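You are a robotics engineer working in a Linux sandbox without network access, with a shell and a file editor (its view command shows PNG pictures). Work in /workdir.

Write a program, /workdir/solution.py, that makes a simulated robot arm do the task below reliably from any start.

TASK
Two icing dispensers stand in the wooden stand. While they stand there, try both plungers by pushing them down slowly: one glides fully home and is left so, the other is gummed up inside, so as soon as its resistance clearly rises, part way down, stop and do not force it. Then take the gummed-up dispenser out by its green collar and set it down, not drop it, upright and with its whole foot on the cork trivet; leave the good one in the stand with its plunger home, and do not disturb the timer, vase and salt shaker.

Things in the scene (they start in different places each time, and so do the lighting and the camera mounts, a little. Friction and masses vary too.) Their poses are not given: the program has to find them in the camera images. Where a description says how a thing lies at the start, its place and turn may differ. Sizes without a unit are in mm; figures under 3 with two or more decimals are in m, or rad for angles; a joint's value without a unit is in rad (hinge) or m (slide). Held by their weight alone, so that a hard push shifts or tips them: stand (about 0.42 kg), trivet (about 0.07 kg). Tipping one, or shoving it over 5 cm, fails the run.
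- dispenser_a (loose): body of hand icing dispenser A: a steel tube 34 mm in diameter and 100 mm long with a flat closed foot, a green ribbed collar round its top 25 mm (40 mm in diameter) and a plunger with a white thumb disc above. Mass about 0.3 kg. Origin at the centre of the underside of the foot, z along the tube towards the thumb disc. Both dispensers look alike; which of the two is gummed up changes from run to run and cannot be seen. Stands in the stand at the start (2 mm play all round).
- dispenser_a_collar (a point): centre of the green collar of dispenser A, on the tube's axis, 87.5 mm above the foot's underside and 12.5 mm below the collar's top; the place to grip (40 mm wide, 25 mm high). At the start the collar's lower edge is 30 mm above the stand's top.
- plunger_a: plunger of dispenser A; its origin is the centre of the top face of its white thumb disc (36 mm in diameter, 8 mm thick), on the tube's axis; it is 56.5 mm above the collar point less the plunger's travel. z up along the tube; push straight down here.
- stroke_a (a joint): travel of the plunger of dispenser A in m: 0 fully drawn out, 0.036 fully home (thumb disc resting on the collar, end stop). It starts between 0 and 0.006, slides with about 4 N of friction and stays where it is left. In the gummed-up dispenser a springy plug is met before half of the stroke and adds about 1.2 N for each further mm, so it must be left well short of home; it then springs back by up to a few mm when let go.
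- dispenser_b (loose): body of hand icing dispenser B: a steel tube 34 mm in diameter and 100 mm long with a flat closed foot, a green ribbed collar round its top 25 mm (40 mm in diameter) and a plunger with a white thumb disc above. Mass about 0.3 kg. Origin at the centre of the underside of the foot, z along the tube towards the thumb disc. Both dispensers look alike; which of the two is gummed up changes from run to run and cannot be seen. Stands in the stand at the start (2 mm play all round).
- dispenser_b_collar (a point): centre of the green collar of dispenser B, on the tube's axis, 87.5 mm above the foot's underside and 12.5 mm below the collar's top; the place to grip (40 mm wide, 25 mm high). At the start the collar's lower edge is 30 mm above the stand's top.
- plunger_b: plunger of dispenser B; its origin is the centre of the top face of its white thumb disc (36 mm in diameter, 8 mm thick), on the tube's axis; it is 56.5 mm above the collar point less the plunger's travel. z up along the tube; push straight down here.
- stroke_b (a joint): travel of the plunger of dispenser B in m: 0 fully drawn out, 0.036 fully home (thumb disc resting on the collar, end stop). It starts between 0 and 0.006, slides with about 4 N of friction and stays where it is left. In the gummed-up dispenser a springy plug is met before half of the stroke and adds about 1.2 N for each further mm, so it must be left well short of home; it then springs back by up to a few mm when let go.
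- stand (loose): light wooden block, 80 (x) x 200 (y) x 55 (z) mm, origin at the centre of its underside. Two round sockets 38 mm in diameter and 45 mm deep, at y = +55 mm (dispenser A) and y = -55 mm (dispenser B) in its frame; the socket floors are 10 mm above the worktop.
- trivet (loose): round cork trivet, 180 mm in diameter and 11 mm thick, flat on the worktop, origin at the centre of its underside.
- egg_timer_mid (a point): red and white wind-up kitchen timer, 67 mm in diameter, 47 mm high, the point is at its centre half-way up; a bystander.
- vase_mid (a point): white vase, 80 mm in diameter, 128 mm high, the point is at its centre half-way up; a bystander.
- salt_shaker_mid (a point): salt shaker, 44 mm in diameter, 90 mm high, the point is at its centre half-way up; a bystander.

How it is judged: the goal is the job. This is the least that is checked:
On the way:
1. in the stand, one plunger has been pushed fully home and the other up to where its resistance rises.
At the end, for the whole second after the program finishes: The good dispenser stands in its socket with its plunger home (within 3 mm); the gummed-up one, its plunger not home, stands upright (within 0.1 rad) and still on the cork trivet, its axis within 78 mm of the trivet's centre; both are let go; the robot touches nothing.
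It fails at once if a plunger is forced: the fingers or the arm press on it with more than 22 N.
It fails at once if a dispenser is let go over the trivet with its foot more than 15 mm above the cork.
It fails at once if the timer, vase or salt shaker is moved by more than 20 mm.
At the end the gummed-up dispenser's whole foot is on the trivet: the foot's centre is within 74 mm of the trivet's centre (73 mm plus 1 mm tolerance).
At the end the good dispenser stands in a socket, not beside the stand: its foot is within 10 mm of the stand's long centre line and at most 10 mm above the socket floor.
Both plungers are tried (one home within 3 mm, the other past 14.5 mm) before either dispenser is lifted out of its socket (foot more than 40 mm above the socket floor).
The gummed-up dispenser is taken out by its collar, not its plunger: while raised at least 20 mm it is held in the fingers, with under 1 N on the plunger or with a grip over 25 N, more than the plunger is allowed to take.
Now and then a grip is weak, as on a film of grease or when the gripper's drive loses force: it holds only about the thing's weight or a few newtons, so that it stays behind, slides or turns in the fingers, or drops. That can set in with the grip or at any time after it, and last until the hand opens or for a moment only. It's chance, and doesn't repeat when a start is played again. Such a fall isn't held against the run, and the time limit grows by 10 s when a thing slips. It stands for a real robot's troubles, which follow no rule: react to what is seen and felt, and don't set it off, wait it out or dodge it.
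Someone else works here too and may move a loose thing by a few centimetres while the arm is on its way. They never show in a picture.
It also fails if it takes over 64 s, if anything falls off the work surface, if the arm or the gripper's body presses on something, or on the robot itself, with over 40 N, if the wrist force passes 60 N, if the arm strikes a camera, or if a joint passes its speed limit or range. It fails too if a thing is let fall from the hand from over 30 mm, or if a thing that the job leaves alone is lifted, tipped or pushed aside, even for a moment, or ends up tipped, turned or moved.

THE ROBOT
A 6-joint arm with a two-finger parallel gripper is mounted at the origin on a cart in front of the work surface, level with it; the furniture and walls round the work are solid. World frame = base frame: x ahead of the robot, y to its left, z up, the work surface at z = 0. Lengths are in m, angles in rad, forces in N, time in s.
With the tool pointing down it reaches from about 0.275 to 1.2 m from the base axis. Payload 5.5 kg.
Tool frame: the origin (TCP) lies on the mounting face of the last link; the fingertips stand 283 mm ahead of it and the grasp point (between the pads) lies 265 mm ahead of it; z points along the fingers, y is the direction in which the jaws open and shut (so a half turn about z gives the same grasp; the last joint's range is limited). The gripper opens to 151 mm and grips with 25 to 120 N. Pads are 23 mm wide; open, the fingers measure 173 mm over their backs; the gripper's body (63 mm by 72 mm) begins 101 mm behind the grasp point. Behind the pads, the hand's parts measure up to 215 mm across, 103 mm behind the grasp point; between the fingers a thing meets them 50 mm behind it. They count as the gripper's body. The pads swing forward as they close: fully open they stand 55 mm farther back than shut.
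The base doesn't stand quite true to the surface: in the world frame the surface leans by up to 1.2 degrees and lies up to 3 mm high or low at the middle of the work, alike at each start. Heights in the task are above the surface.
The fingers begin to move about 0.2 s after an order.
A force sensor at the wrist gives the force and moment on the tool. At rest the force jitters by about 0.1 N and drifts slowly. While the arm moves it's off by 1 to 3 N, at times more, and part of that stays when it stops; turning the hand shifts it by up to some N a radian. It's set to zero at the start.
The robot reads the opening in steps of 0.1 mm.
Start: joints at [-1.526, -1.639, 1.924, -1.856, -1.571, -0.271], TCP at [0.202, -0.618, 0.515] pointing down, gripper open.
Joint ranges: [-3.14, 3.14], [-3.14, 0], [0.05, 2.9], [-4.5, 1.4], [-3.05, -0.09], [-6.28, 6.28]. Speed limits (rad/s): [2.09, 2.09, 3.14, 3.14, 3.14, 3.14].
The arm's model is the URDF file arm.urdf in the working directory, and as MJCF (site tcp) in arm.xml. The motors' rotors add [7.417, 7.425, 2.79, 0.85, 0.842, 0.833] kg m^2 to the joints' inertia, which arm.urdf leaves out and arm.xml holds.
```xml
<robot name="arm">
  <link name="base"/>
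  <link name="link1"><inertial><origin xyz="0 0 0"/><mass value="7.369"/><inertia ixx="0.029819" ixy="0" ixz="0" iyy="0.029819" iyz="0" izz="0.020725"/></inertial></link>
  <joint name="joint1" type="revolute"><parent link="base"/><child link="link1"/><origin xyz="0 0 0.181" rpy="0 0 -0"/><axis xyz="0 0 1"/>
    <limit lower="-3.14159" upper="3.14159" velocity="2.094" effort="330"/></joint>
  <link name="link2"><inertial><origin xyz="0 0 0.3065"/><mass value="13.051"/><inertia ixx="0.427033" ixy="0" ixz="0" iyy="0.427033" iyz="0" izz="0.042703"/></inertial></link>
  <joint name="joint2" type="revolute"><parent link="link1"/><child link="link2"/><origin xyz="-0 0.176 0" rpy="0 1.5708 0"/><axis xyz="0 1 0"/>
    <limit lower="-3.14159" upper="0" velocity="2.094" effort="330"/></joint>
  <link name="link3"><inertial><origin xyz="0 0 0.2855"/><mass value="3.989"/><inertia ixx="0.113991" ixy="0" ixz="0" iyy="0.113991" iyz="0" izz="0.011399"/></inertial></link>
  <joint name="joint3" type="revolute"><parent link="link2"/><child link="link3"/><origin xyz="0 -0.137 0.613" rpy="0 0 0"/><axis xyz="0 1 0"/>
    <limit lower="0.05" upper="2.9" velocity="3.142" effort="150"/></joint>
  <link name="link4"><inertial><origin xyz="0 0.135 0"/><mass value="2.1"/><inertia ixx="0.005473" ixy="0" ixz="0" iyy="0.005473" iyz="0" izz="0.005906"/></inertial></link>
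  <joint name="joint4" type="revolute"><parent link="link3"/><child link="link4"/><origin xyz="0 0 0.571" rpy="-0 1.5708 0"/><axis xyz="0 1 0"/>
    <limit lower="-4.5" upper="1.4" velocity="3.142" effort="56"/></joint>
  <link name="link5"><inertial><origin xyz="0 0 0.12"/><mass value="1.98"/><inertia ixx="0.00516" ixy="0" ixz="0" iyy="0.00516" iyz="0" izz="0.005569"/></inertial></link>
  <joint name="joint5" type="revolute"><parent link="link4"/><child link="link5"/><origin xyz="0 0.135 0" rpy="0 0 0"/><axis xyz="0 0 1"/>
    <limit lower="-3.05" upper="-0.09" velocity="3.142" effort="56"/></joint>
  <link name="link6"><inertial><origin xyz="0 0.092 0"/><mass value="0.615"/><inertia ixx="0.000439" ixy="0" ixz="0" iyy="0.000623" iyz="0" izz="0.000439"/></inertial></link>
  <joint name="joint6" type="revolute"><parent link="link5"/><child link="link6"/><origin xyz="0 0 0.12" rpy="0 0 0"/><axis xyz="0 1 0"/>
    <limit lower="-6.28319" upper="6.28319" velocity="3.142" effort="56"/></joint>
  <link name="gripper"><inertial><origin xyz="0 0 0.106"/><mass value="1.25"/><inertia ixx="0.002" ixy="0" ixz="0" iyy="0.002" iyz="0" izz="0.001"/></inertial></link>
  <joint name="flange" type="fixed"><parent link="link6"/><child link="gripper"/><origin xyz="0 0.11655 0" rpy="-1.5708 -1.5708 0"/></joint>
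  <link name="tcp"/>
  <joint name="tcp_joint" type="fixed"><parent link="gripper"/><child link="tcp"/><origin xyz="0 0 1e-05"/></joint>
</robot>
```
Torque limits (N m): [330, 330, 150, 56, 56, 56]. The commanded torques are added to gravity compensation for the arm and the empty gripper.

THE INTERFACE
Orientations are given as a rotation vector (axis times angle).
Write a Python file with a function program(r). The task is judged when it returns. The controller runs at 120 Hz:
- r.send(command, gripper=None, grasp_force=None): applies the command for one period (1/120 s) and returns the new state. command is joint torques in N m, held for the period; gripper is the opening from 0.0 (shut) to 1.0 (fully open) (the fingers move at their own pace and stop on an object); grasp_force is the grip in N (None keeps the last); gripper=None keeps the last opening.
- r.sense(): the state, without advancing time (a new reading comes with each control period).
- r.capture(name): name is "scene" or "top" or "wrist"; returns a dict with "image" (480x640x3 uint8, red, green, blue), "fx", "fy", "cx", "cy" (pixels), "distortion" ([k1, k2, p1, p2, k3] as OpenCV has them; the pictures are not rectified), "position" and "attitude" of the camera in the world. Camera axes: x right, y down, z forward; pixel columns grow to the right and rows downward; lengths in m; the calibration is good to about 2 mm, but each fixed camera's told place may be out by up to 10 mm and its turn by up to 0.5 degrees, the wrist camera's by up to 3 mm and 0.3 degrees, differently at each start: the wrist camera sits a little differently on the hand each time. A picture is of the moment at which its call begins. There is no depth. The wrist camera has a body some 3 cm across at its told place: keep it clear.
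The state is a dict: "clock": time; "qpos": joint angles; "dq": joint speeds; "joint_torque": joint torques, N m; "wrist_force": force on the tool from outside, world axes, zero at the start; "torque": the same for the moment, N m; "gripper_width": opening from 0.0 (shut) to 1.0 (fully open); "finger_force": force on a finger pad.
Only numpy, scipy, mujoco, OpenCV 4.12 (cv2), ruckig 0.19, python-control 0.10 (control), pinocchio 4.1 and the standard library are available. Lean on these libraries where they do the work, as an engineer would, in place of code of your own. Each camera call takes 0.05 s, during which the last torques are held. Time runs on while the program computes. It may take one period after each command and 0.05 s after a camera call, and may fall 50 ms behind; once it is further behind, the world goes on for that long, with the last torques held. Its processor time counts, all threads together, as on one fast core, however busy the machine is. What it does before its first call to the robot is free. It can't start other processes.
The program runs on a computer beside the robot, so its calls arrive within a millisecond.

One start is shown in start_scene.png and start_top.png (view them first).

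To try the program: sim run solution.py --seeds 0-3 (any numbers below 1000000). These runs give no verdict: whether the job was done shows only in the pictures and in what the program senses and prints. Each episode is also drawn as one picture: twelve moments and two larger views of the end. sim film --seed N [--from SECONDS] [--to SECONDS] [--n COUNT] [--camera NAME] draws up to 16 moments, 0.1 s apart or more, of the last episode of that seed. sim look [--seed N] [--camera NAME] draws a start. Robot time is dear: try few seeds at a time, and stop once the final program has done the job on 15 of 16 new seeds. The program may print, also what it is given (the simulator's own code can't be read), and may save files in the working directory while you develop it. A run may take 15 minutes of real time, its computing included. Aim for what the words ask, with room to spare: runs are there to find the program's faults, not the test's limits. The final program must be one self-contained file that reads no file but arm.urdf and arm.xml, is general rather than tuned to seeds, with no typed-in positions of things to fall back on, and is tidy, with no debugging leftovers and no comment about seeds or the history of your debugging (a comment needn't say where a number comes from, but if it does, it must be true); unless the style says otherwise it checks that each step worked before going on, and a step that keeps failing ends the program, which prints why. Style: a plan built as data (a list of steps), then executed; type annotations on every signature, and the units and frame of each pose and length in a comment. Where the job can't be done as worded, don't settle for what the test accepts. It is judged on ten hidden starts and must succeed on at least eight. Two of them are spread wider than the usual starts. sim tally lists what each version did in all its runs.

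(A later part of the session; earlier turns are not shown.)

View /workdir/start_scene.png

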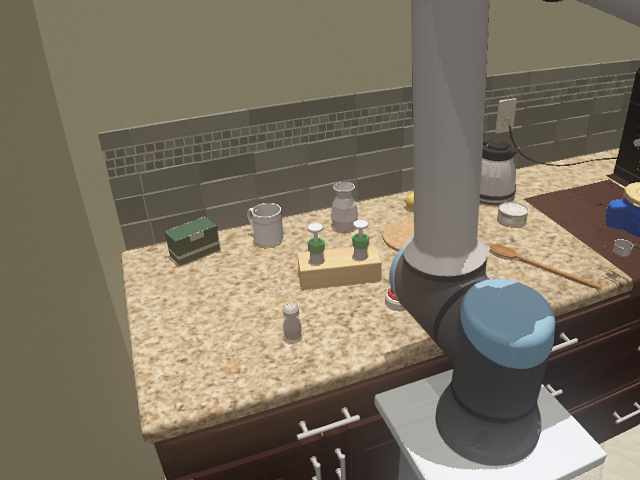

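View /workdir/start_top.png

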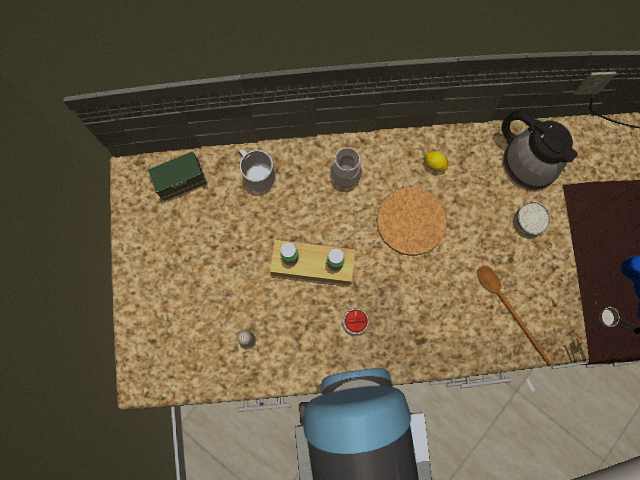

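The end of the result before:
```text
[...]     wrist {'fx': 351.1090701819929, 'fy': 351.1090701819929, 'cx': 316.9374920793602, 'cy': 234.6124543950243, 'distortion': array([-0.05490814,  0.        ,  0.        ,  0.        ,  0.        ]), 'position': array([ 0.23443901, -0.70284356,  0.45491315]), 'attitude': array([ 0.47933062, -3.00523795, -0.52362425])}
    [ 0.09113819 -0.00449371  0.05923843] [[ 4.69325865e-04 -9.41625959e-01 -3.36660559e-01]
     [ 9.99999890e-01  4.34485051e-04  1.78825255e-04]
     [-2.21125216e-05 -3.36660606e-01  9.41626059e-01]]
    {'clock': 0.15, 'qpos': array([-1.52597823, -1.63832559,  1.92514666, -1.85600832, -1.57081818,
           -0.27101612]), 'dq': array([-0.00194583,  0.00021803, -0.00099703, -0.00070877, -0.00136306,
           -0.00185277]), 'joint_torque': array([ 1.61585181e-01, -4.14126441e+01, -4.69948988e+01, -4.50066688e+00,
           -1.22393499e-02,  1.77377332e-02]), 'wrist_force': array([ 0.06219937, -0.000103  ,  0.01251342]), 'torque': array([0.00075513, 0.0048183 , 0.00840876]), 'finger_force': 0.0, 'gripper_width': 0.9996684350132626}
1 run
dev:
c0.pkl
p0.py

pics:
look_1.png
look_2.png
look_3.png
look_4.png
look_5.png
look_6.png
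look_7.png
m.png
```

```bash
cd /workdir; cat > dev/base.py <<'E'
import numpy as np, pickle, mujoco, cv2
from scipy.spatial.transform import Rotation as Ro
DT=1/120
class Arm:
    def __init__(s,r):
        s.r=r; s.m=mujoco.MjModel.from_xml_path('arm.xml'); s.m.opt.gravity[:]=0; s.d=mujoco.MjData(s.m)
        s.st=r.sense(); s.q=np.array(s.st['qpos']); s.v=np.zeros(6); s.I=np.zeros(6); s.g=1.0; s.gf=40.; s.log=[]; s.tag=''
    def fk(s,q):
        s.d.qpos[:]=q; mujoco.mj_kinematics(s.m,s.d); return s.d.site_xpos[0].copy(), s.d.site_xmat[0].reshape(3,3).copy()
    def ik(s,p,R,q):
        q=q.copy(); J=np.zeros((6,6))
        for i in range(50):
            a,B=s.fk(q); e=np.r_[p-a,Ro.from_matrix(R@B.T).as_rotvec()]
            if np.abs(e).max()<1e-7: break
            mujoco.mj_comPos(s.m,s.d); mujoco.mj_jacSite(s.m,s.d,J[:3],J[3:],0)
            dq=np.linalg.solve(J,e); q+=dq*min(1,.4/np.abs(dq).max())
        return q
    def step(s,qn):
        v=(qn-s.q)/DT; a=(v-s.v)/DT
        q=s.st['qpos']; dq=s.st['dq']; e=s.q-q; ed=(v+s.v)/2-dq
        s.I+=e*DT
        s.d.qpos[:]=q; s.d.qvel[:]=dq; mujoco.mj_forward(s.m,s.d)
        out=np.zeros(6); mujoco.mj_mulM(s.m,s.d,out,a+900*e+50*ed+4000*s.I)
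        tau=out+s.d.qfrc_bias
        s.st=s.r.send(tau,gripper=s.g,grasp_force=s.gf); s.q=qn; s.v=v
        s.log.append(dict(s.st,tau=tau,qd=qn,vd=v,p=s.fk(s.st['qpos'])[0],pd=s.fk(qn)[0],tag=s.tag))
    def hold(s,T):
        for i in range(int(T/DT)): s.step(s.q)
    def movej(s,q1,T):
        q0=s.q.copy(); n=int(T/DT)
        for i in range(1,n+1):
            u=i/n; s.step(q0+(q1-q0)*u**3*(10-15*u+6*u*u))
    def movel(s,p1,T):
        p0,R=s.fk(s.q); n=int(T/DT)
        for i in range(1,n+1):
            u=i/n; s.step(s.ik(p0+(p1-p0)*u**3*(10-15*u+6*u*u),R,s.q))
def down(yaw):
    c,s=np.cos(yaw),np.sin(yaw); return np.array([[c,s,0],[s,-c,0],[0,0,-1.]])
def onplane(c,px,z):
    K=np.array([[c['fx'],0,c['cx']],[0,c['fy'],c['cy']],[0,0,1]])
    n=cv2.undistortPoints(np.array(px,float).reshape(-1,1,2),K,c['distortion']).reshape(-1,2)
    d=Ro.from_rotvec(c['attitude']).apply(np.c_[n,np.ones(len(n))]); return c['position']+d*((z-c['position'][2])/d[:,2:])
def greens(c,amin):
    h=cv2.cvtColor(c['image'],cv2.COLOR_RGB2HSV); m=cv2.inRange(h,(50,120,50),(85,255,255))
    n,l,st,ce=cv2.connectedComponentsWithStats(m); o=np.argsort(-st[1:,4])+1
    return [(ce[i],st[i,4]) for i in o if st[i,4]>amin]
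E
cat dev/base.py > dev/p1.py; cat >> dev/p1.py <<'E'
def program(r):
    A=Arm(r); caps={}
    def cap(k,n='wrist'):
        A.hold(.15); caps[k]=r.capture(n); caps[k]['q']=A.st['qpos']; A.st=r.sense()
    cap('top','top'); cap('scene','scene')
    g=greens(caps['top'],15); print(g)
    P=onplane(caps['top'],[x[0] for x in g[:2]],.1); print(P); P=P[np.argsort(P[:,1])]
    mid=P.mean(0); ax=P[1]-P[0]; yaw=np.arctan2(ax[1],ax[0])+np.pi/2; R=down(yaw)
    A.g=0.
    q0=A.q.copy(); q0[0]=0; q0[5]-=1.5
    q1=A.ik(np.r_[mid[:2],.55]-R[:,0]*.04,down(yaw-np.pi/2),A.ik(np.r_[mid[:2],.55],down(0),np.r_[0,A.q[1:]]))
    print(q1)
    A.movej(q1,2.5); cap('side'); 
    q1=A.ik(np.r_[mid[:2],.55]-R[:,0]*.04,R,A.q); A.movej(q1,1.5); cap('mid'); cap('top2','top'); cap('scene2','scene')
    for k in range(2):
        A.movel(np.r_[P[k,:2],.48]-R[:,0]*.04,1); cap(f'off{k}')
        A.movel(np.r_[P[k,:2],.48],.6); cap(f'on{k}')
    A.g=.5; A.hold(1); cap('half')
    pickle.dump((caps,A.log),open('dev/d1.pkl','wb'))
E
sim run dev/p1.py --seeds 1
cat > dev/mont.py <<'E'
import cv2,numpy as np
def mont(ims,fn,cols=3):
    ims=[np.ascontiguousarray(i) for i in ims]
    while len(ims)%cols: ims.append(ims[0]*0)
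    cv2.imwrite(fn,np.vstack([np.hstack(ims[i:i+cols]) for i in range(0,len(ims),cols)])[...,::-1])
E
python3 -c "
import pickle,sys;sys.path.insert(0,'dev');from mont import *
c,l=pickle.load(open('dev/d1.pkl','rb'));mont([v['image'] for k,v in c.items() if k not in('top','scene')],'pics/m.png')
for x in l[::20]: print(round(x['clock'],2),np.round((x['p']-x['pd'])*1e3,2),np.round(x['wrist_force'],1),np.round(x['tau'],1),round(x['gripper_width'],3),round(x['finger_force'],1))
"; python3 -c "import matplotlib"
```

View /workdir/pics/m.png

```text
seed 1: ran (11.9 s, 0.2 s of it while the program computed)
  peaks (forces smoothed over 0.04 s; joint_speed as a share of its limit): {'wrist_N': 1.96, 'joint_speed': 0.62}
  printed:
    [(array([240.82352941, 212.88235294]), np.int32(102)), (array([284.63157895, 201.75789474]), np.int32(95))]
    [[0.61107505 0.25774987 0.1       ]
     [0.63614666 0.15429769 0.1       ]]
    [ 0.06197536 -1.57412776  1.79920034 -1.79587263 -1.57079697 -1.74658288]
seed 1 drawn, picture: /workdir/pics/film_2_1.png
1 run
0.01 [0.   0.02 0.02] [ 0.1 -0.1 -0. ] [ 0.3 -0.2  0.7  0.1 -0.1 -0.1] 1.0 0.0
0.23 [ 0.14 -0.01  0.51] [0.2 0.  1.2] [-1.9  5.8  5.   0.8 -0.1  0. ] 1.0 0.0
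0.44 [-0.12 -0.04 -0.2 ] [-0.3 -0.  -0. ] [ 3.   0.5 -0.7 -0.   0.  -0. ] 1.0 0.0
0.61 [ 0.    0.01 -0.02] [-1.  -0.  -0.9] [ 9.7 -1.9 -0.5  0.1  0.2 -0.8] 0.996 0.0
0.78 [-0.02 -0.02  0.04] [-1.4 -0.2 -1.8] [15.3 -2.3 -0.6  0.1  0.3 -1.3] 0.867 0.0
0.94 [-0.05 -0.   -0.01] [-2.  -0.3 -0.4] [18.2 -1.4 -0.3  0.   0.4 -1.3] 0.674 0.0
1.11 [-0.02 -0.01 -0.03] [-2.2 -0.7 -1.1] [18.1 -0.9  1.2  0.5  0.4 -1.5] 0.472 0.0
1.27 [-0.02 -0.02  0.02] [0.5 0.5 1.2] [16.4  1.4  1.4  0.4  0.2 -1.3] 0.295 0.0
1.44 [-0.04 -0.02 -0.03] [ 5.   1.5 -1.9] [13.3 -0.5  1.5  0.5  0.  -1. ] 0.118 0.0
1.61 [-0.01  0.03  0.  ] [-0.5  5.4 -2.5] [ 6.7  0.1  1.9  0.4 -0.1 -0.6] 0.0 0.0
1.77 [-0.02 -0.03  0.02] [-0.2  2.7 -0.4] [ 1.8 -4.   1.   0.4 -0.3 -0.3] 0.0 0.0
1.94 [ 0.01 -0.01 -0.03] [ 4.4  5.5 -1.1] [-3.2 -3.3 -0.4  0.2 -0.2  0.1] 0.0 0.0
2.11 [ 0.03  0.04 -0.01] [-0.8  4.8 -0.6] [-7.6 -1.3  1.1  0.2 -0.3  0.5] 0.0 0.0
2.27 [0.01 0.02 0.01] [1.6 4.6 1.6] [-10.9   2.6   2.    0.2  -0.3   0.8] 0.0 0.0
2.44 [-0.02  0.07  0.  ] [-2.5  2.9  0.2] [-13.3   2.1   0.2  -0.1  -0.3   0.8] -0.0 0.0
2.61 [-0.02  0.05 -0.03] [-1.8  3.9  1.3] [-13.   -0.8  -0.6  -0.1  -0.4   1. ] 0.0 0.0
2.77 [-0.02  0.05  0.04] [-1.9  2.9  0.8] [-6.8  1.   0.5 -0.1 -0.1  0.6] 0.0 0.0
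2.94 [-0.01  0.06 -0.03] [-1.7  2.3  0.1] [-0.4 -1.9 -1.1 -0.2 -0.1  0. ] 0.0 0.0
3.16 [-0.03  0.08  0.06] [-1.3  1.9 -0.3] [ 0.4  0.5 -0.7 -0.   0.1 -1.2] 0.0 0.0
3.33 [ 0.01  0.03 -0.03] [-1.7  2.1 -0.2] [ 0.9  0.7  1.5  0.   0.  -3.3] -0.0 0.0
3.49 [ 0.01 -0.01  0.02] [-1.7  1.8 -0.8] [ 0.1 -2.3 -0.5  0.  -0.1 -3.9] 0.0 0.0
3.66 [ 0.01 -0.05 -0.06] [-1.9  1.4 -1. ] [ 1.7  1.2  0.2  0.1  0.  -3.1] 0.0 0.0
3.83 [-0.   -0.01 -0.01] [-1.6  1.4 -0.4] [-0.5 -3.6 -0.5 -0.  -0.1 -1.4] 0.0 0.0
3.99 [ 0. -0. -0.] [-3.3  1.5 -0.3] [-2.7 -1.1  0.1 -0.2 -0.1  0.4] 0.0 0.0
4.16 [-0.02  0.01  0.  ] [-1.7  0.9  0.6] [ 0.6 -2.   0.3  0.1 -0.   2.1] 0.0 0.0
4.33 [-0.02  0.02 -0.02] [-1.8  0.2 -0. ] [ 1.5 -1.  -1.2 -0.1  0.2  2.9] 0.0 0.0
4.49 [ 0.02 -0.01  0.03] [-1.7  0.7  0.5] [ 1.3 -1.  -0.3  0.1 -0.1  1.9] 0.0 0.0
4.66 [-0.02  0.01 -0.05] [-1.6  0.  -0.5] [ 1.5 -1.9 -0.1  0.   0.2  0.1] -0.0 0.0
4.88 [-0.02 -0.02  0.07] [-1.5  0.5  0.1] [ 1.3 -1.4 -0.3 -0.   0.1 -0. ] 0.0 0.0
5.09 [-0.01  0.01  0.03] [-2.1  0.5 -0.2] [-1.9  0.5  0.3 -0.1  0.1 -0. ] 0.0 0.0
5.31 [ 0.03  0.02 -0.03] [-2.3  0.9  0.8] [-5.2  2.9  2.  -0.5 -0.  -0.2] 0.0 0.0
5.47 [-0.03  0.05 -0.11] [-1.8  1.   0.8] [-8.   4.8  2.8 -0.4 -0.2 -0.5] 0.0 0.0
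5.64 [ 0.01 -0.   -0.02] [-0.8  0.8  0. ] [-0.2 -0.1  0.7 -0.4 -0.1 -0.1] 0.0 0.0
5.81 [ 0.01 -0.01 -0.01] [-2.2 -0.3 -0.7] [ 3.5 -1.9 -1.3  0.2 -0.1  0.1] -0.0 0.0
5.97 [-0.03  0.05 -0.01] [-2.4 -0.6 -1. ] [ 2.7 -3.5 -4.2  0.3  0.   0.2] -0.0 0.0
6.14 [ 0.01 -0.03  0.03] [-1.5  0.3 -0.3] [ 4.1 -0.6  0.3  0.5  0.1  0.2] -0.0 0.0
6.31 [ 0.03 -0.02 -0.02] [-1.7  0.2  0. ] [0.7 0.8 0.3 0.1 0.  0.1] -0.0 0.0
6.53 [ 0.01 -0.03 -0.02] [-0.3  0.4  0.3] [ -1.  -11.3   4.4   0.2  -0.1  -0.3] 0.0 0.0
6.69 [0.   0.04 0.03] [-2.7 -0.6  0.8] [ 0.5 -2.6  0.5 -0.1  0.   0. ] -0.0 0.0
6.86 [ 0.01 -0.01 -0.04] [-2.8  1.  -0.2] [ 2.4  9.1 -4.5 -0.3  0.   0.1] 0.0 0.0
7.03 [ 0.02 -0.    0.  ] [-1.7  0.4  0.2] [-0.9  3.  -0.1  0.  -0.   0.1] -0.0 0.0
7.24 [ 0.03 -0.09 -0.15] [-1.7 -0.3  0.1] [ 4.3 -0.1 -1.4 -0.2  0.1  0.3] -0.0 0.0
7.41 [-0.02  0.01  0.05] [-2.3 -1.5  0.1] [11.5  3.7 -1.7 -0.2  0.2  0.8] -0.0 0.0
7.58 [ 0.03  0.01 -0.  ] [-2.3 -0.7 -0.3] [ 6.7  5.1 -0.6  0.   0.2  0.6] -0.0 0.0
7.74 [-0.02 -0.01  0.  ] [-2.4 -0.4  1.6] [-0.5 -0.4 -0.3 -0.1  0.   0. ] -0.0 0.0
7.91 [-0.03  0.02  0.04] [-2.2  1.1  1. ] [-7.4 -4.6  1.1 -0.2 -0.1 -0.7] 0.0 0.0
8.07 [-0.01 -0.01 -0.04] [-2.4  1.8  0.3] [-8.8 -2.3  1.7  0.1 -0.1 -0.7] 0.0 0.0
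8.24 [-0.    0.   -0.02] [-1.9  0.2 -0.2] [ 1.4  1.2 -0.1 -0.2 -0.1  0.1] -0.0 0.0
8.46 [ 0.07  0.01 -0.06] [-1.   0.7 -0.3] [-0.5 -9.6  2.3  0.   0.1 -0. ] 0.0 0.0
8.62 [-0.02  0.05  0.02] [-0.6  1.2 -0.4] [-0.4 -6.3  4.7  0.3  0.  -0.1] 0.0 0.0
8.79 [-0.02  0.03 -0.02] [-2.2 -0.2 -0.6] [-1.2 11.2 -1.8 -0.1 -0.1  0. ] 0.0 0.0
8.96 [0.03 0.01 0.01] [-2.5  0.5 -0.2] [-1.2  8.4 -2.  -0.2 -0.2  0.2] 0.0 0.0
9.12 [-0.03 -0.02 -0.  ] [-1.9  0.6  0.1] [ 1.8 -1.8  0.2  0.1 -0.1  0.1] -0.0 0.0
9.34 [ 0.02 -0.03  0.03] [-1.8  0.4  0.2] [ 0.1  0.7  0.2  0.1  0.1 -0.1] 0.0 0.0
9.51 [0.01 0.01 0.03] [-1.7  0.3 -0.1] [ 0.1 -1.3 -0.4 -0.1 -0.  -0.1] 0.104 0.0
9.68 [-0.01 -0.    0.02] [-1.5  0.4  0.2] [ 1.1 -0.1  0.   0.1 -0.  -0.1] 0.281 0.0
9.84 [-0.02  0.01 -0.03] [-1.8  0.5  0.3] [-0.7 -1.  -1.  -0.2  0.1 -0. ] 0.458 0.0
10.01 [-0.02  0.01 -0.01] [-1.8  0.3 -0.1] [0.5 2.5 0.5 0.3 0.2 0.1] 0.5 0.0
10.18 [-0.    0.03  0.03] [-1.8  0.5  0.1] [ 1.2 -1.3 -0.8 -0.   0.  -0.1] 0.5 0.0
10.34 [ 0.03 -0.04  0.03] [-1.6  0.2  0.1] [ 1.6  0.9  0.2  0.  -0.   0. ] 0.5 0.0
```

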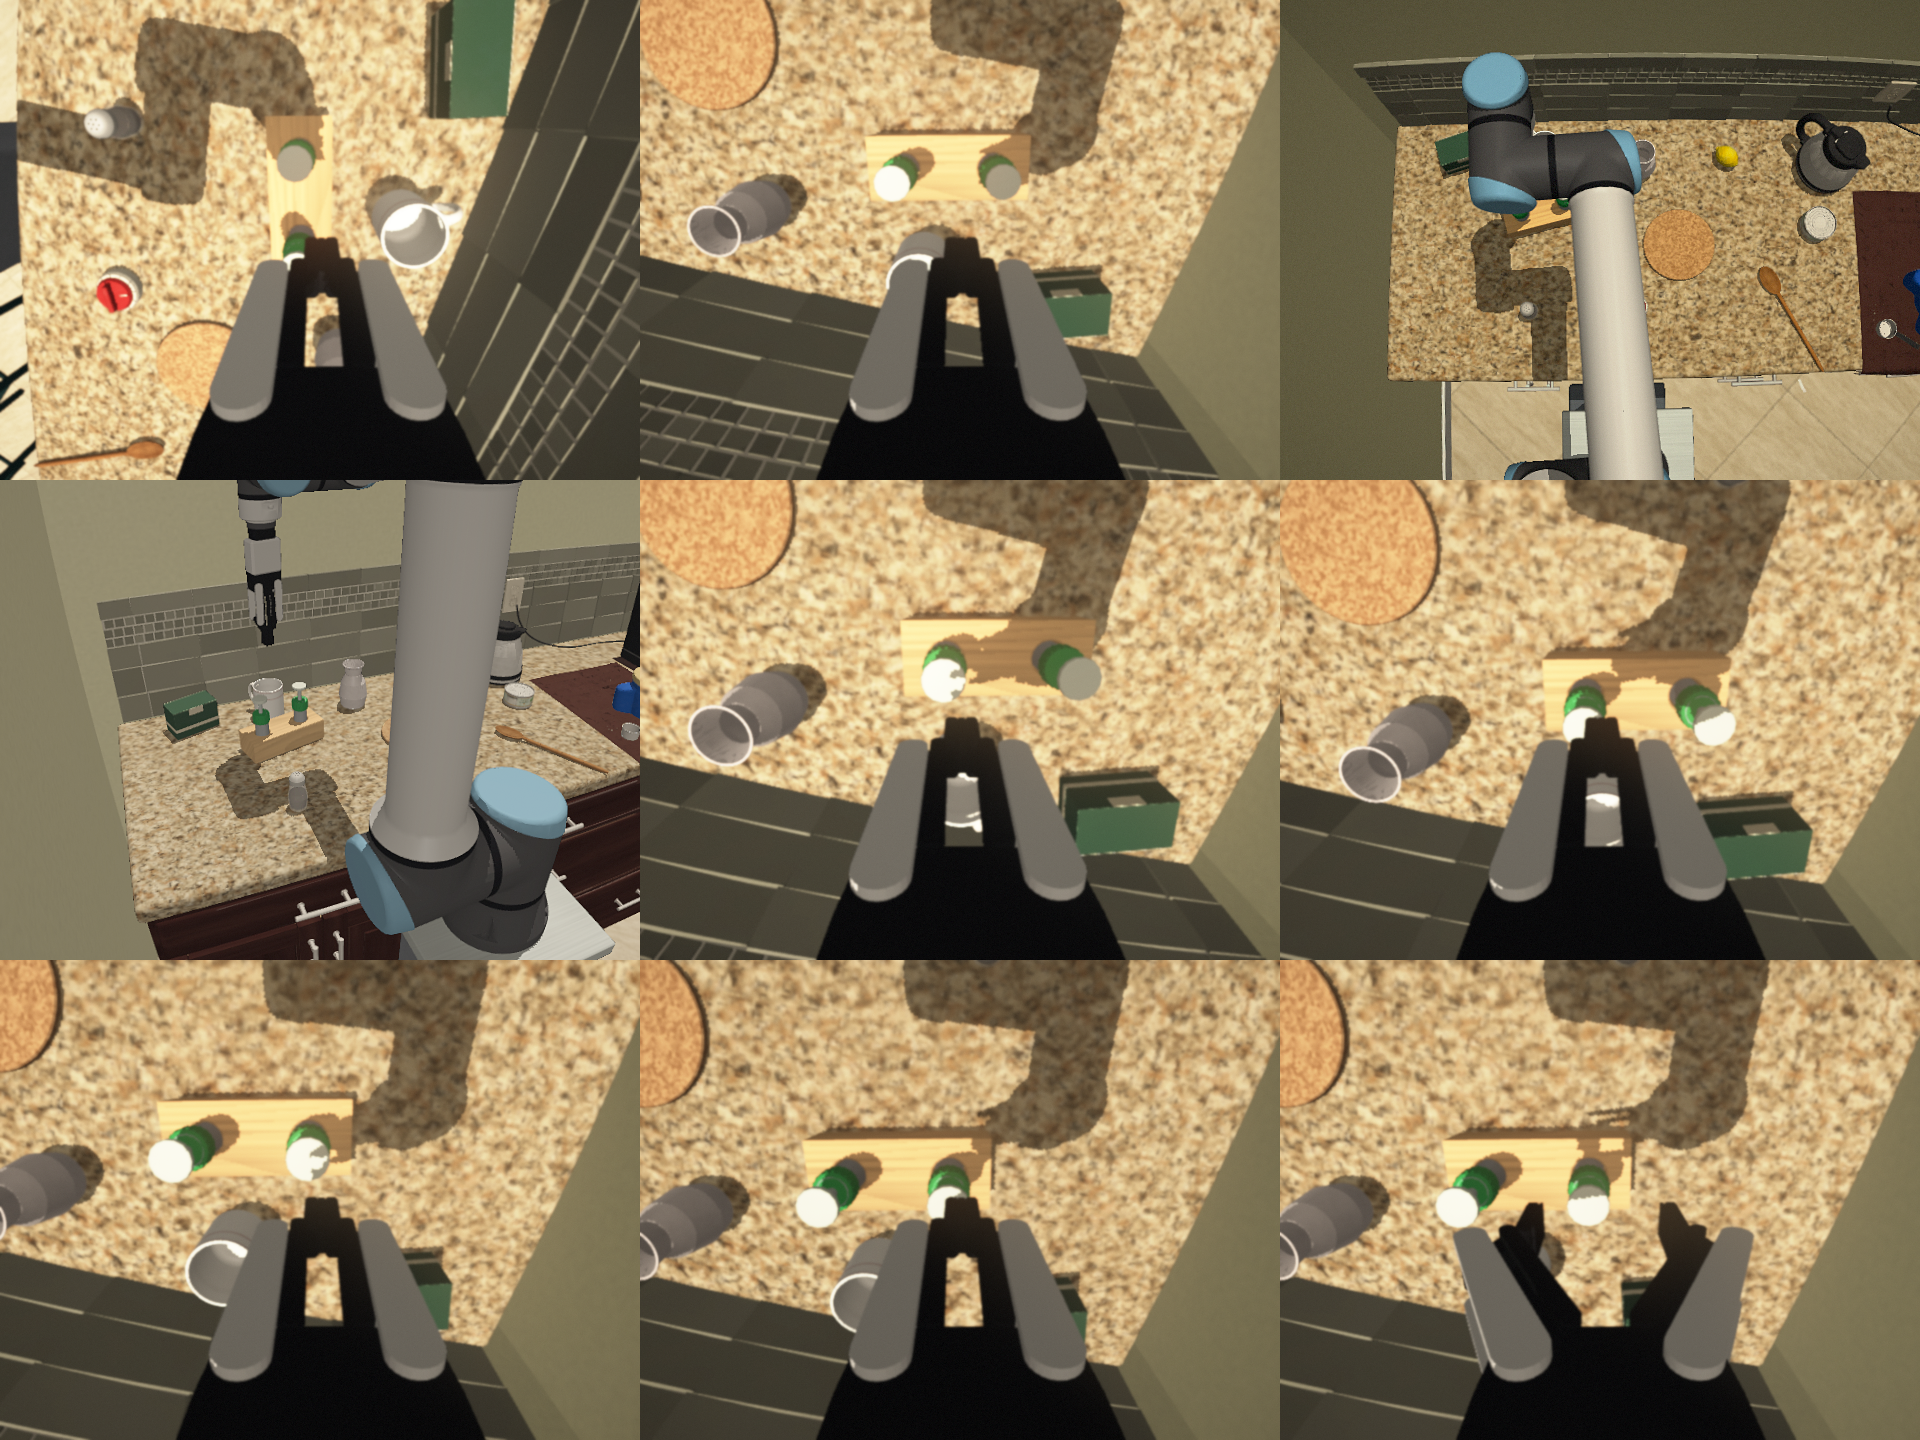

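```bash
cd /workdir; cat > dev/a1.py <<'E'
import pickle,sys;sys.path.insert(0,'dev');from mont import *
from base import *
import matplotlib; matplotlib.use('Agg'); import matplotlib.pyplot as plt
c,l=pickle.load(open('dev/d1.pkl','rb'))
g=lambda k:np.array([x[k] for x in l])
t=g('clock');f,a=plt.subplots(4,1,figsize=(16,12))
a[0].plot(t,g('wrist_force'));a[1].plot(t,g('qpos')-g('qd'));a[2].plot(t,g('dq')-g('vd'));a[3].plot(t,g('torque'));plt.savefig('pics/p.png')
print(np.diff(g('qpos')[-100:],axis=0).std(0),g('dq')[-100:].std(0),g('wrist_force')[-100:].std(0))
ims=[]
for k in ['side','mid','off0','on0','off1','half']:
    im=c[k]['image'][100:300,180:480]; im=cv2.resize(im,None,fx=2,fy=2); ims.append(im)
    s=cv2.cvtColor(im,cv2.COLOR_RGB2HSV)[...,1]; ims.append(np.dstack([np.clip(s*2.,0,255).astype(np.uint8)]*3))
mont(ims,'pics/m.png',4)
E
python3 dev/a1.py
```

View /workdir/pics/m.png

View /workdir/pics/p.png

```text
[3.28974476e-05 3.51257162e-05 3.10509057e-05 3.27463358e-05
 2.98635691e-05 3.08843511e-05] [0.00166541 0.00193226 0.00187568 0.00181896 0.00171864 0.00151624] [0.15214324 0.15144921 0.17116907]
```

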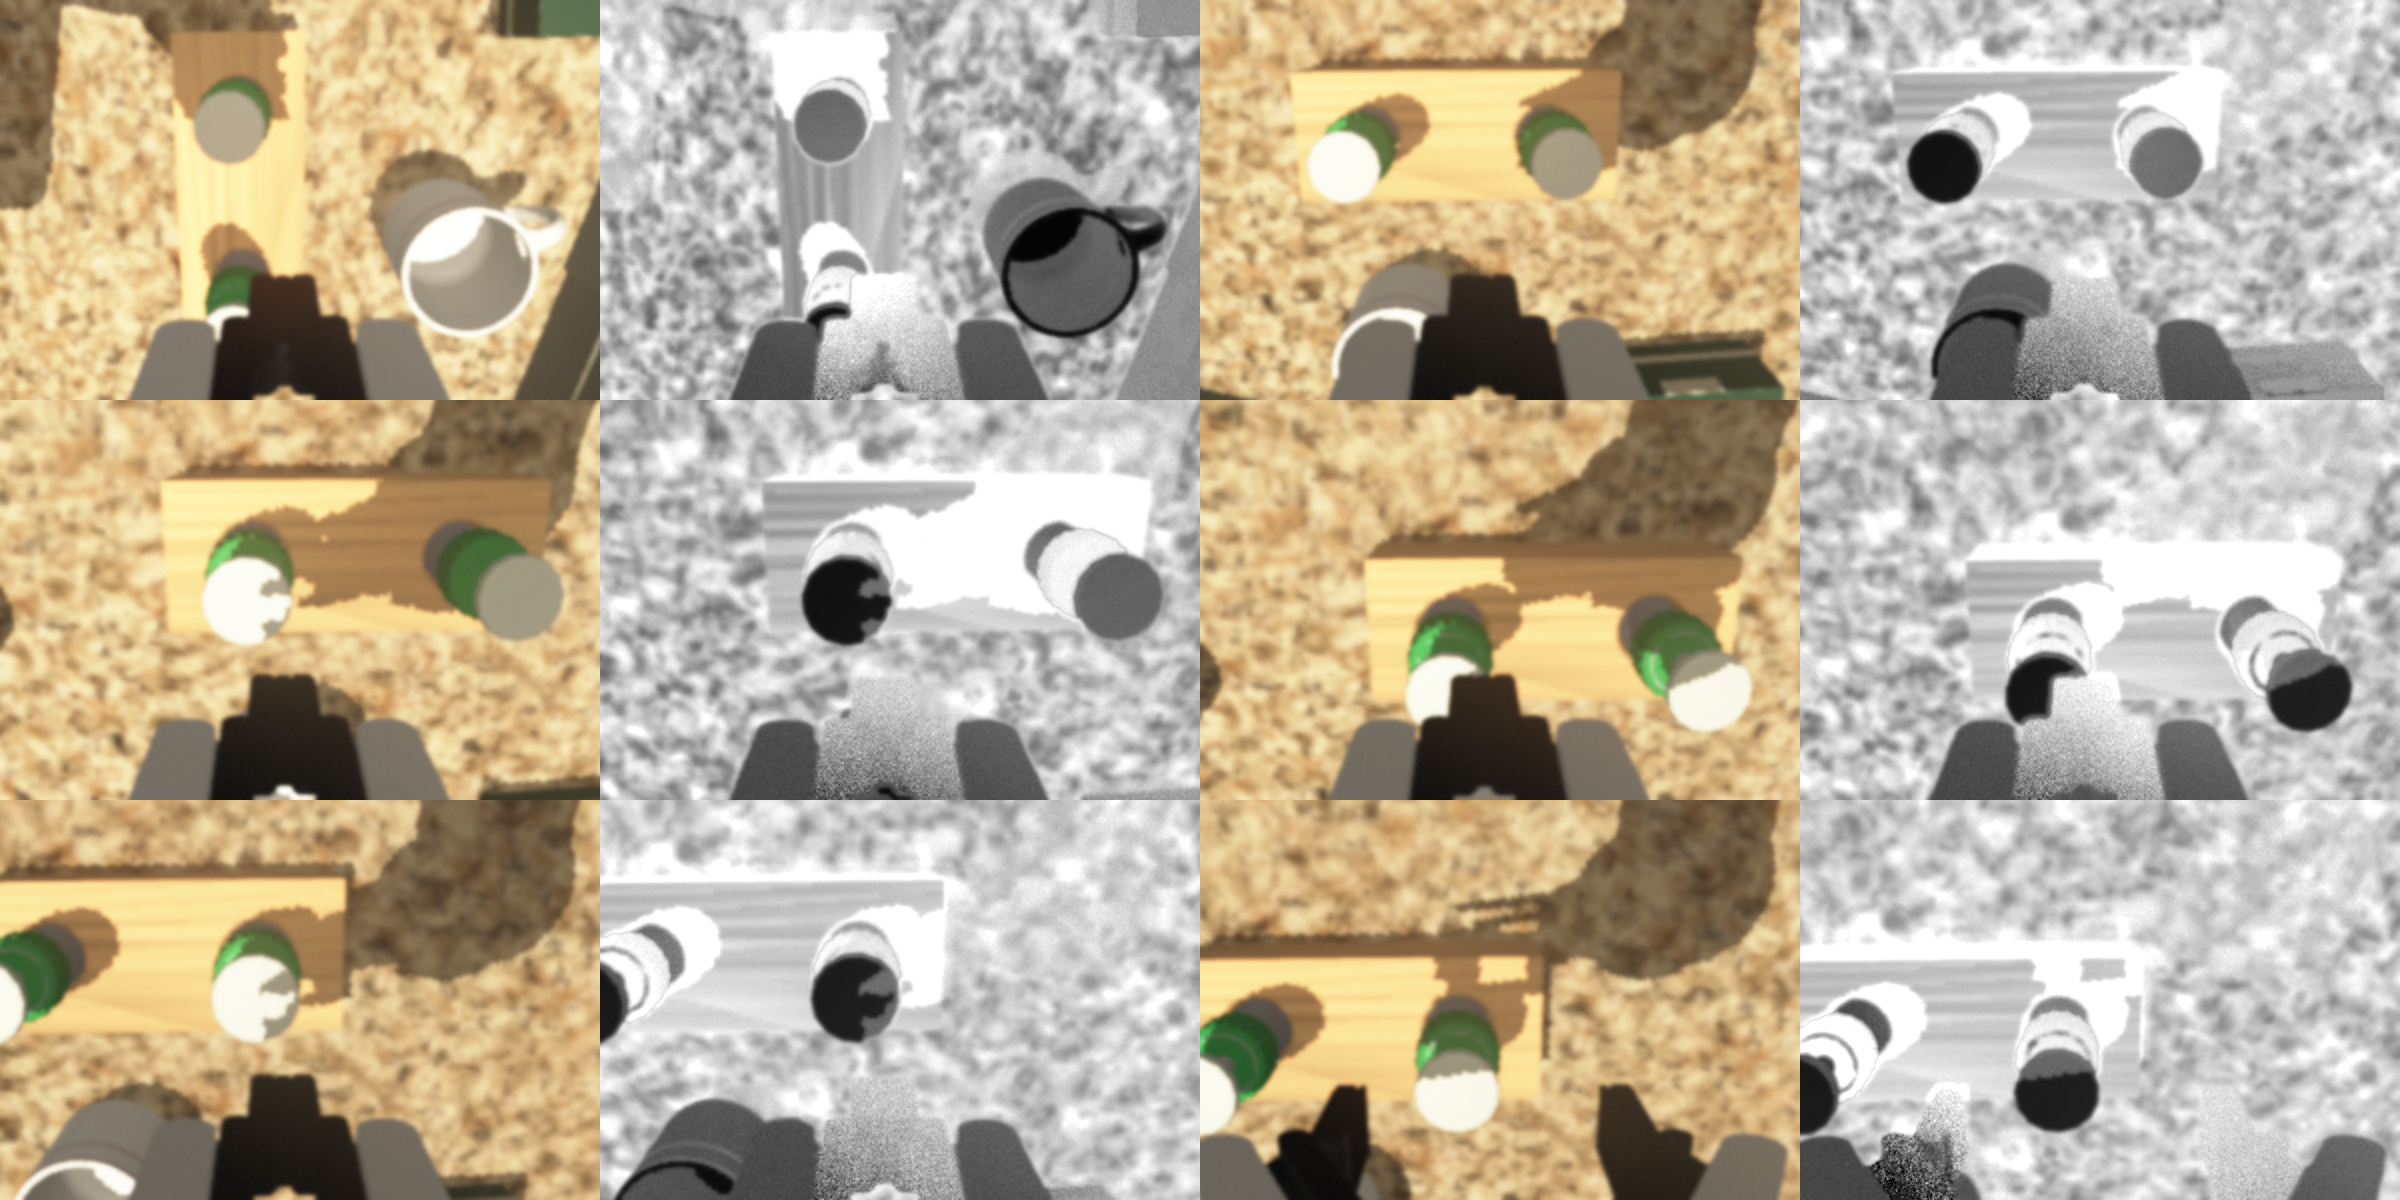

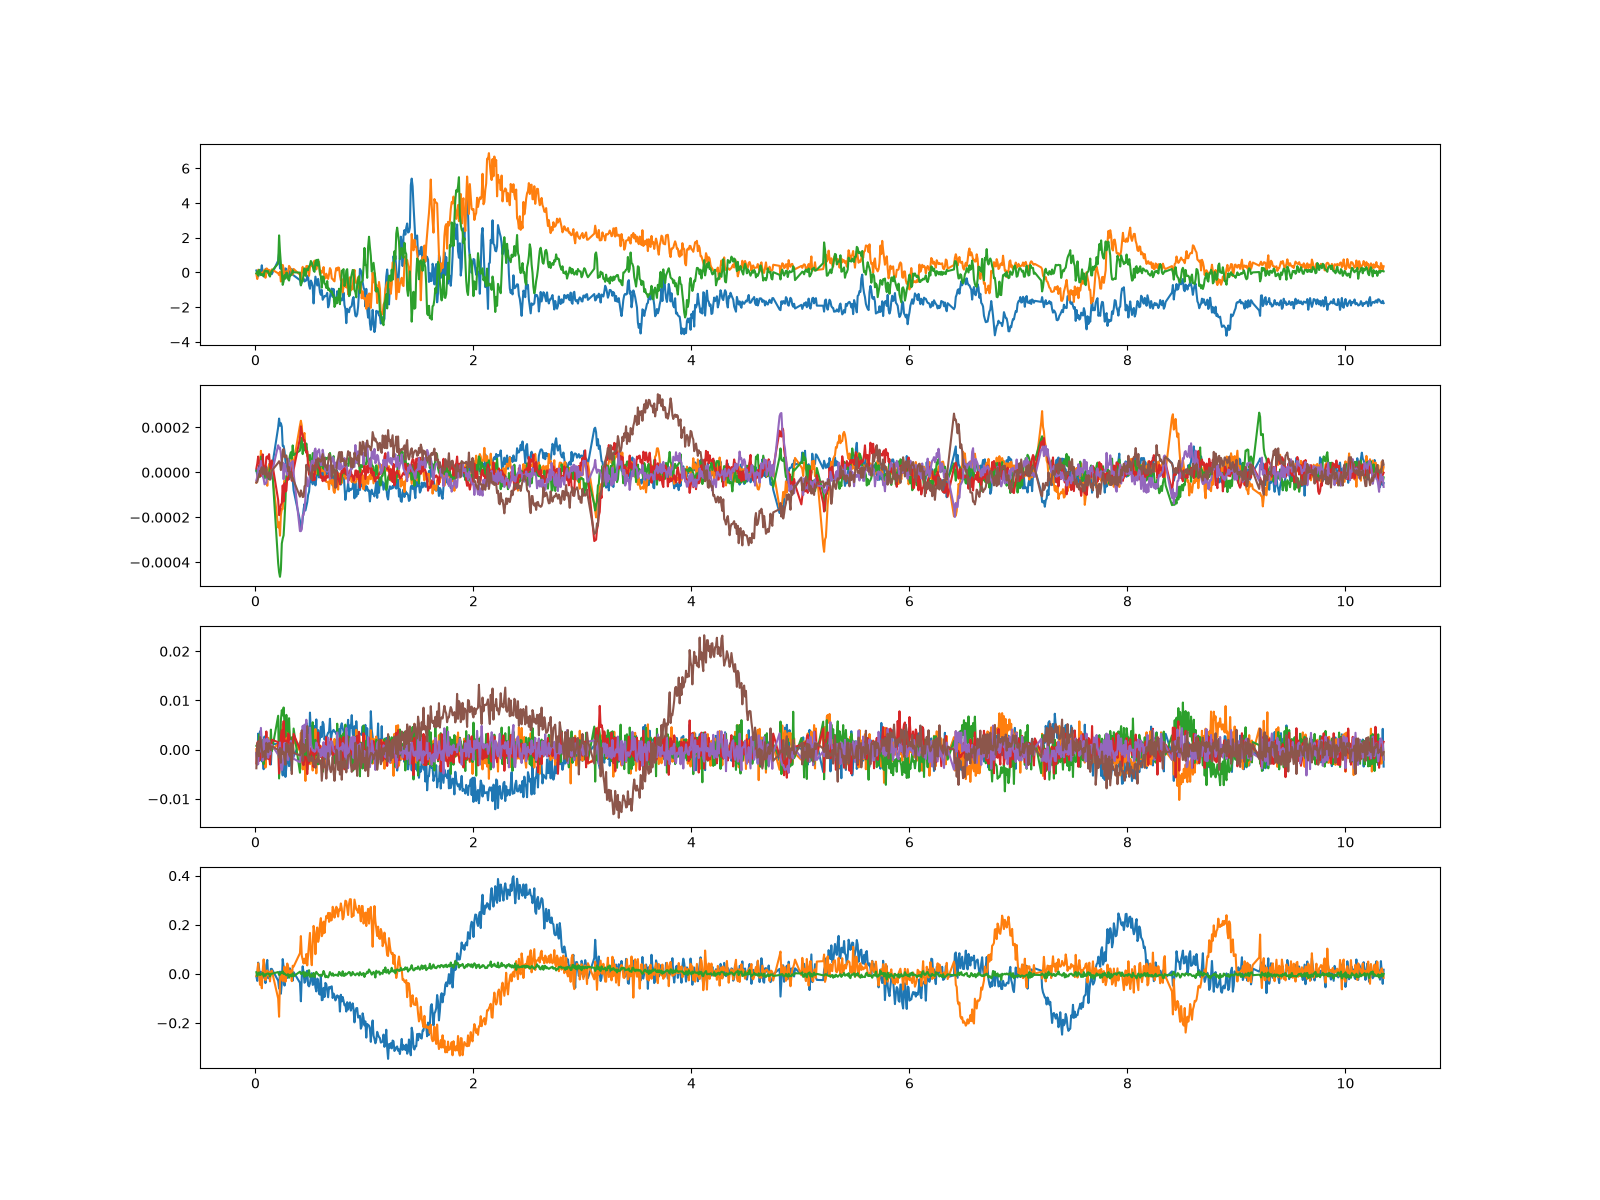

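```bash
cd /workdir; cat > dev/vis.py <<'E'
import numpy as np, cv2
from scipy.spatial.transform import Rotation
class Picture:
    def __init__(s,shot):
        s.image=shot['image']; s.pos=np.array(shot['position']); s.rot=Rotation.from_rotvec(shot['attitude']).as_matrix()
        s.K=np.array([[shot['fx'],0,shot['cx']],[0,shot['fy'],shot['cy']],[0,0,1.]]); s.dist=np.array(shot['distortion'])
    def plan(s,c,half,cell):
        n=2*round(half/cell)+1; h=cell*(n//2)
        H=s.rot.T@np.array([[cell,0,c[0]-h-s.pos[0]],[0,cell,c[1]-h-s.pos[1]],[0,0,c[2]-s.pos[2]]])
        mx,my=cv2.initUndistortRectifyMap(s.K,s.dist,np.linalg.inv(H),np.eye(3),(n,n),cv2.CV_32FC1)
        return cv2.remap(s.image,mx,my,cv2.INTER_LINEAR)
def green(im):
    return (cv2.inRange(cv2.cvtColor(im,cv2.COLOR_RGB2HSV),(42,90,30),(85,255,255))>0).astype(np.float32)
def rim(f,rad,clip,width=1.):
    gx=cv2.Sobel(f,cv2.CV_32F,1,0,scale=1/8); gy=cv2.Sobel(f,cv2.CV_32F,0,1,scale=1/8)
    m=np.hypot(gx,gy)+clip
    k=int(rad+3*width); y,x=np.mgrid[-k:k+1,-k:k+1]; r=np.hypot(x,y)+1e-9
    w=np.exp(-.5*((r-rad)/width)**2); w/=w.sum()
    return cv2.filter2D(gx/m,-1,w*x/r)+cv2.filter2D(gy/m,-1,w*y/r)
def disc(p,g,half=.09,stroke=.003):
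    cell=.001; v=p.plan(g,half,cell); n=len(v)//2
    sat=cv2.cvtColor(v,cv2.COLOR_RGB2HSV)[...,1].astype(np.float32)/255
    sc=rim(cv2.GaussianBlur(sat,(0,0),.8),18,.03)
    out=[]
    for i in range(3):
        y,x=np.unravel_index(sc.argmax(),sc.shape); b=sc[y,x]
        w=np.maximum(sc[y-3:y+4,x-3:x+4]-.8*b,0); 
        if w.shape==(7,7): o=np.array([w.sum(0)@np.arange(-3,4),w.sum(1)@np.arange(-3,4)])/w.sum()
        else: o=0
        out.append((np.round((g[:2]+(np.array([x,y])+o-n)*cell)*1e3,1),round(float(b),2))); cv2.circle(sc,(int(x),int(y)),15,0,-1)
    return out,v
def trivet(p,g,half):
    cell=.003; v=p.plan(g,half,cell); n=len(v)//2
    f=cv2.GaussianBlur(v.astype(np.float32),(0,0),1.5)+8
    o=np.log(f[...,0]/f[...,1])
    sc=rim(-o,30,.01,1.)
    out=[]
    for i in range(2):
        y,x=np.unravel_index(sc.argmax(),sc.shape); b=sc[y,x]
        out.append((np.round((g[:2]+(np.array([x,y])-n)*cell)*1e3,1),round(float(b),2))); cv2.circle(sc,(int(x),int(y)),10,0,-1)
    return out,o
E
cat > dev/a2.py <<'E'
import pickle,sys,time;sys.path.insert(0,'dev');from mont import *
from vis import *
c,l=pickle.load(open('dev/d1.pkl','rb'));ims=[]
for k in ['top','side','mid','off0','on0','off1','half']:
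    t=time.time();o,v=disc(Picture(c[k]),np.array([.623,.205,.151]),.12);print(k,o,time.time()-t);ims.append(v)
mont(ims,'pics/m.png',4)
for k in ['top','side','mid','off0','scene']:
    t=time.time();o,v=trivet(Picture(c[k]),np.array([.55,0,.011]),.5);print(k,o,time.time()-t)
for i in range(1,7):
    s=dict(c['top'],image=cv2.imread(f'pics/look_{i}.png')[...,::-1].copy())
    print(i,trivet(Picture(s),np.array([.55,0,.011]),.5)[0],disc(Picture(s),np.array([.55,.1,.151]),.35)[0])
E
python3 dev/a2.py
```

```text
top [(array([618.7, 262.1]), 0.72), (array([645.3, 156.4]), 0.72), (array([597.7, 251.1]), 0.27)] 0.051320791244506836
side [(array([626.8, 251.8]), 0.46), (array([629., 128.]), 0.28), (array([734.5, 155.5]), 0.26)] 0.04343819618225098
mid [(array([656.3, 143.4]), 0.71), (array([628.3, 248.3]), 0.57), (array([713.3, 191.1]), 0.34)] 0.04347872734069824
off0 [(array([655.8, 142.9]), 0.67), (array([628.7, 247.4]), 0.56), (array([729.7, 132.4]), 0.27)] 0.04396986961364746
on0 [(array([628.5, 247.6]), 0.62), (array([655.1, 143.3]), 0.39), (array([690.8, 123.5]), 0.27)] 0.04347944259643555
off1 [(array([656.1, 143.8]), 0.7), (array([628.7, 249.5]), 0.63), (array([681.3, 322.4]), 0.24)] 0.043562889099121094
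half [(array([628.3, 249.6]), 0.66), (array([655.7, 143.5]), 0.64), (array([689.7, 161.3]), 0.31)] 0.04409170150756836
top [(array([ 547., -126.]), 0.72), (array([343.,  33.]), 0.28)] 0.07086348533630371
side [(array([319., -18.]), 0.31), (array([ 550., -135.]), 0.3)] 0.0719902515411377
mid [(array([ 559., -138.]), 0.41), (array([ 598., -159.]), 0.35)] 0.0708470344543457
off0 [(array([ 559., -138.]), 0.41), (array([ 610., -144.]), 0.28)] 0.07129335403442383
scene [(array([ 130., -375.]), 0.34), (array([ 787., -183.]), 0.29)] 0.07623100280761719
1 [(array([ 547., -126.]), 0.72), (array([343.,  33.]), 0.28)] [(array([645.3, 156.4]), 0.72), (array([618.6, 262.1]), 0.72), (array([379.5, 234.9]), 0.52)]
2 [(array([ 571., -180.]), 0.68), (array([343., -33.]), 0.26)] [(array([552.7,  30. ]), 0.75), (array([583.2, 132.3]), 0.71), (array([358.5, 239.3]), 0.5)]
3 [(array([ 445., -210.]), 0.7), (array([337., -30.]), 0.26)] [(array([603.8, -41. ]), 0.74), (array([588. ,  65.3]), 0.73), (array([374.3, 233.4]), 0.46)]
4 [(array([ 466., -144.]), 0.62), (array([ 751., -114.]), 0.27)] [(array([495.3, 210.7]), 0.74), (array([465.4, 315.5]), 0.73), (array([352.4, 322.3]), 0.49)]
5 [(array([ 562., -222.]), 0.55), (array([292., -21.]), 0.31)] [(array([626.8, 233.8]), 0.76), (array([614.1, 129.2]), 0.74), (array([344.9, 295.6]), 0.5)]
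6 [(array([ 496., -108.]), 0.63), (array([691., 408.]), 0.3)] [(array([612.1, 167.9]), 0.74), (array([648.1, 267.8]), 0.73), (array([364.5, 300.1]), 0.42)]
```

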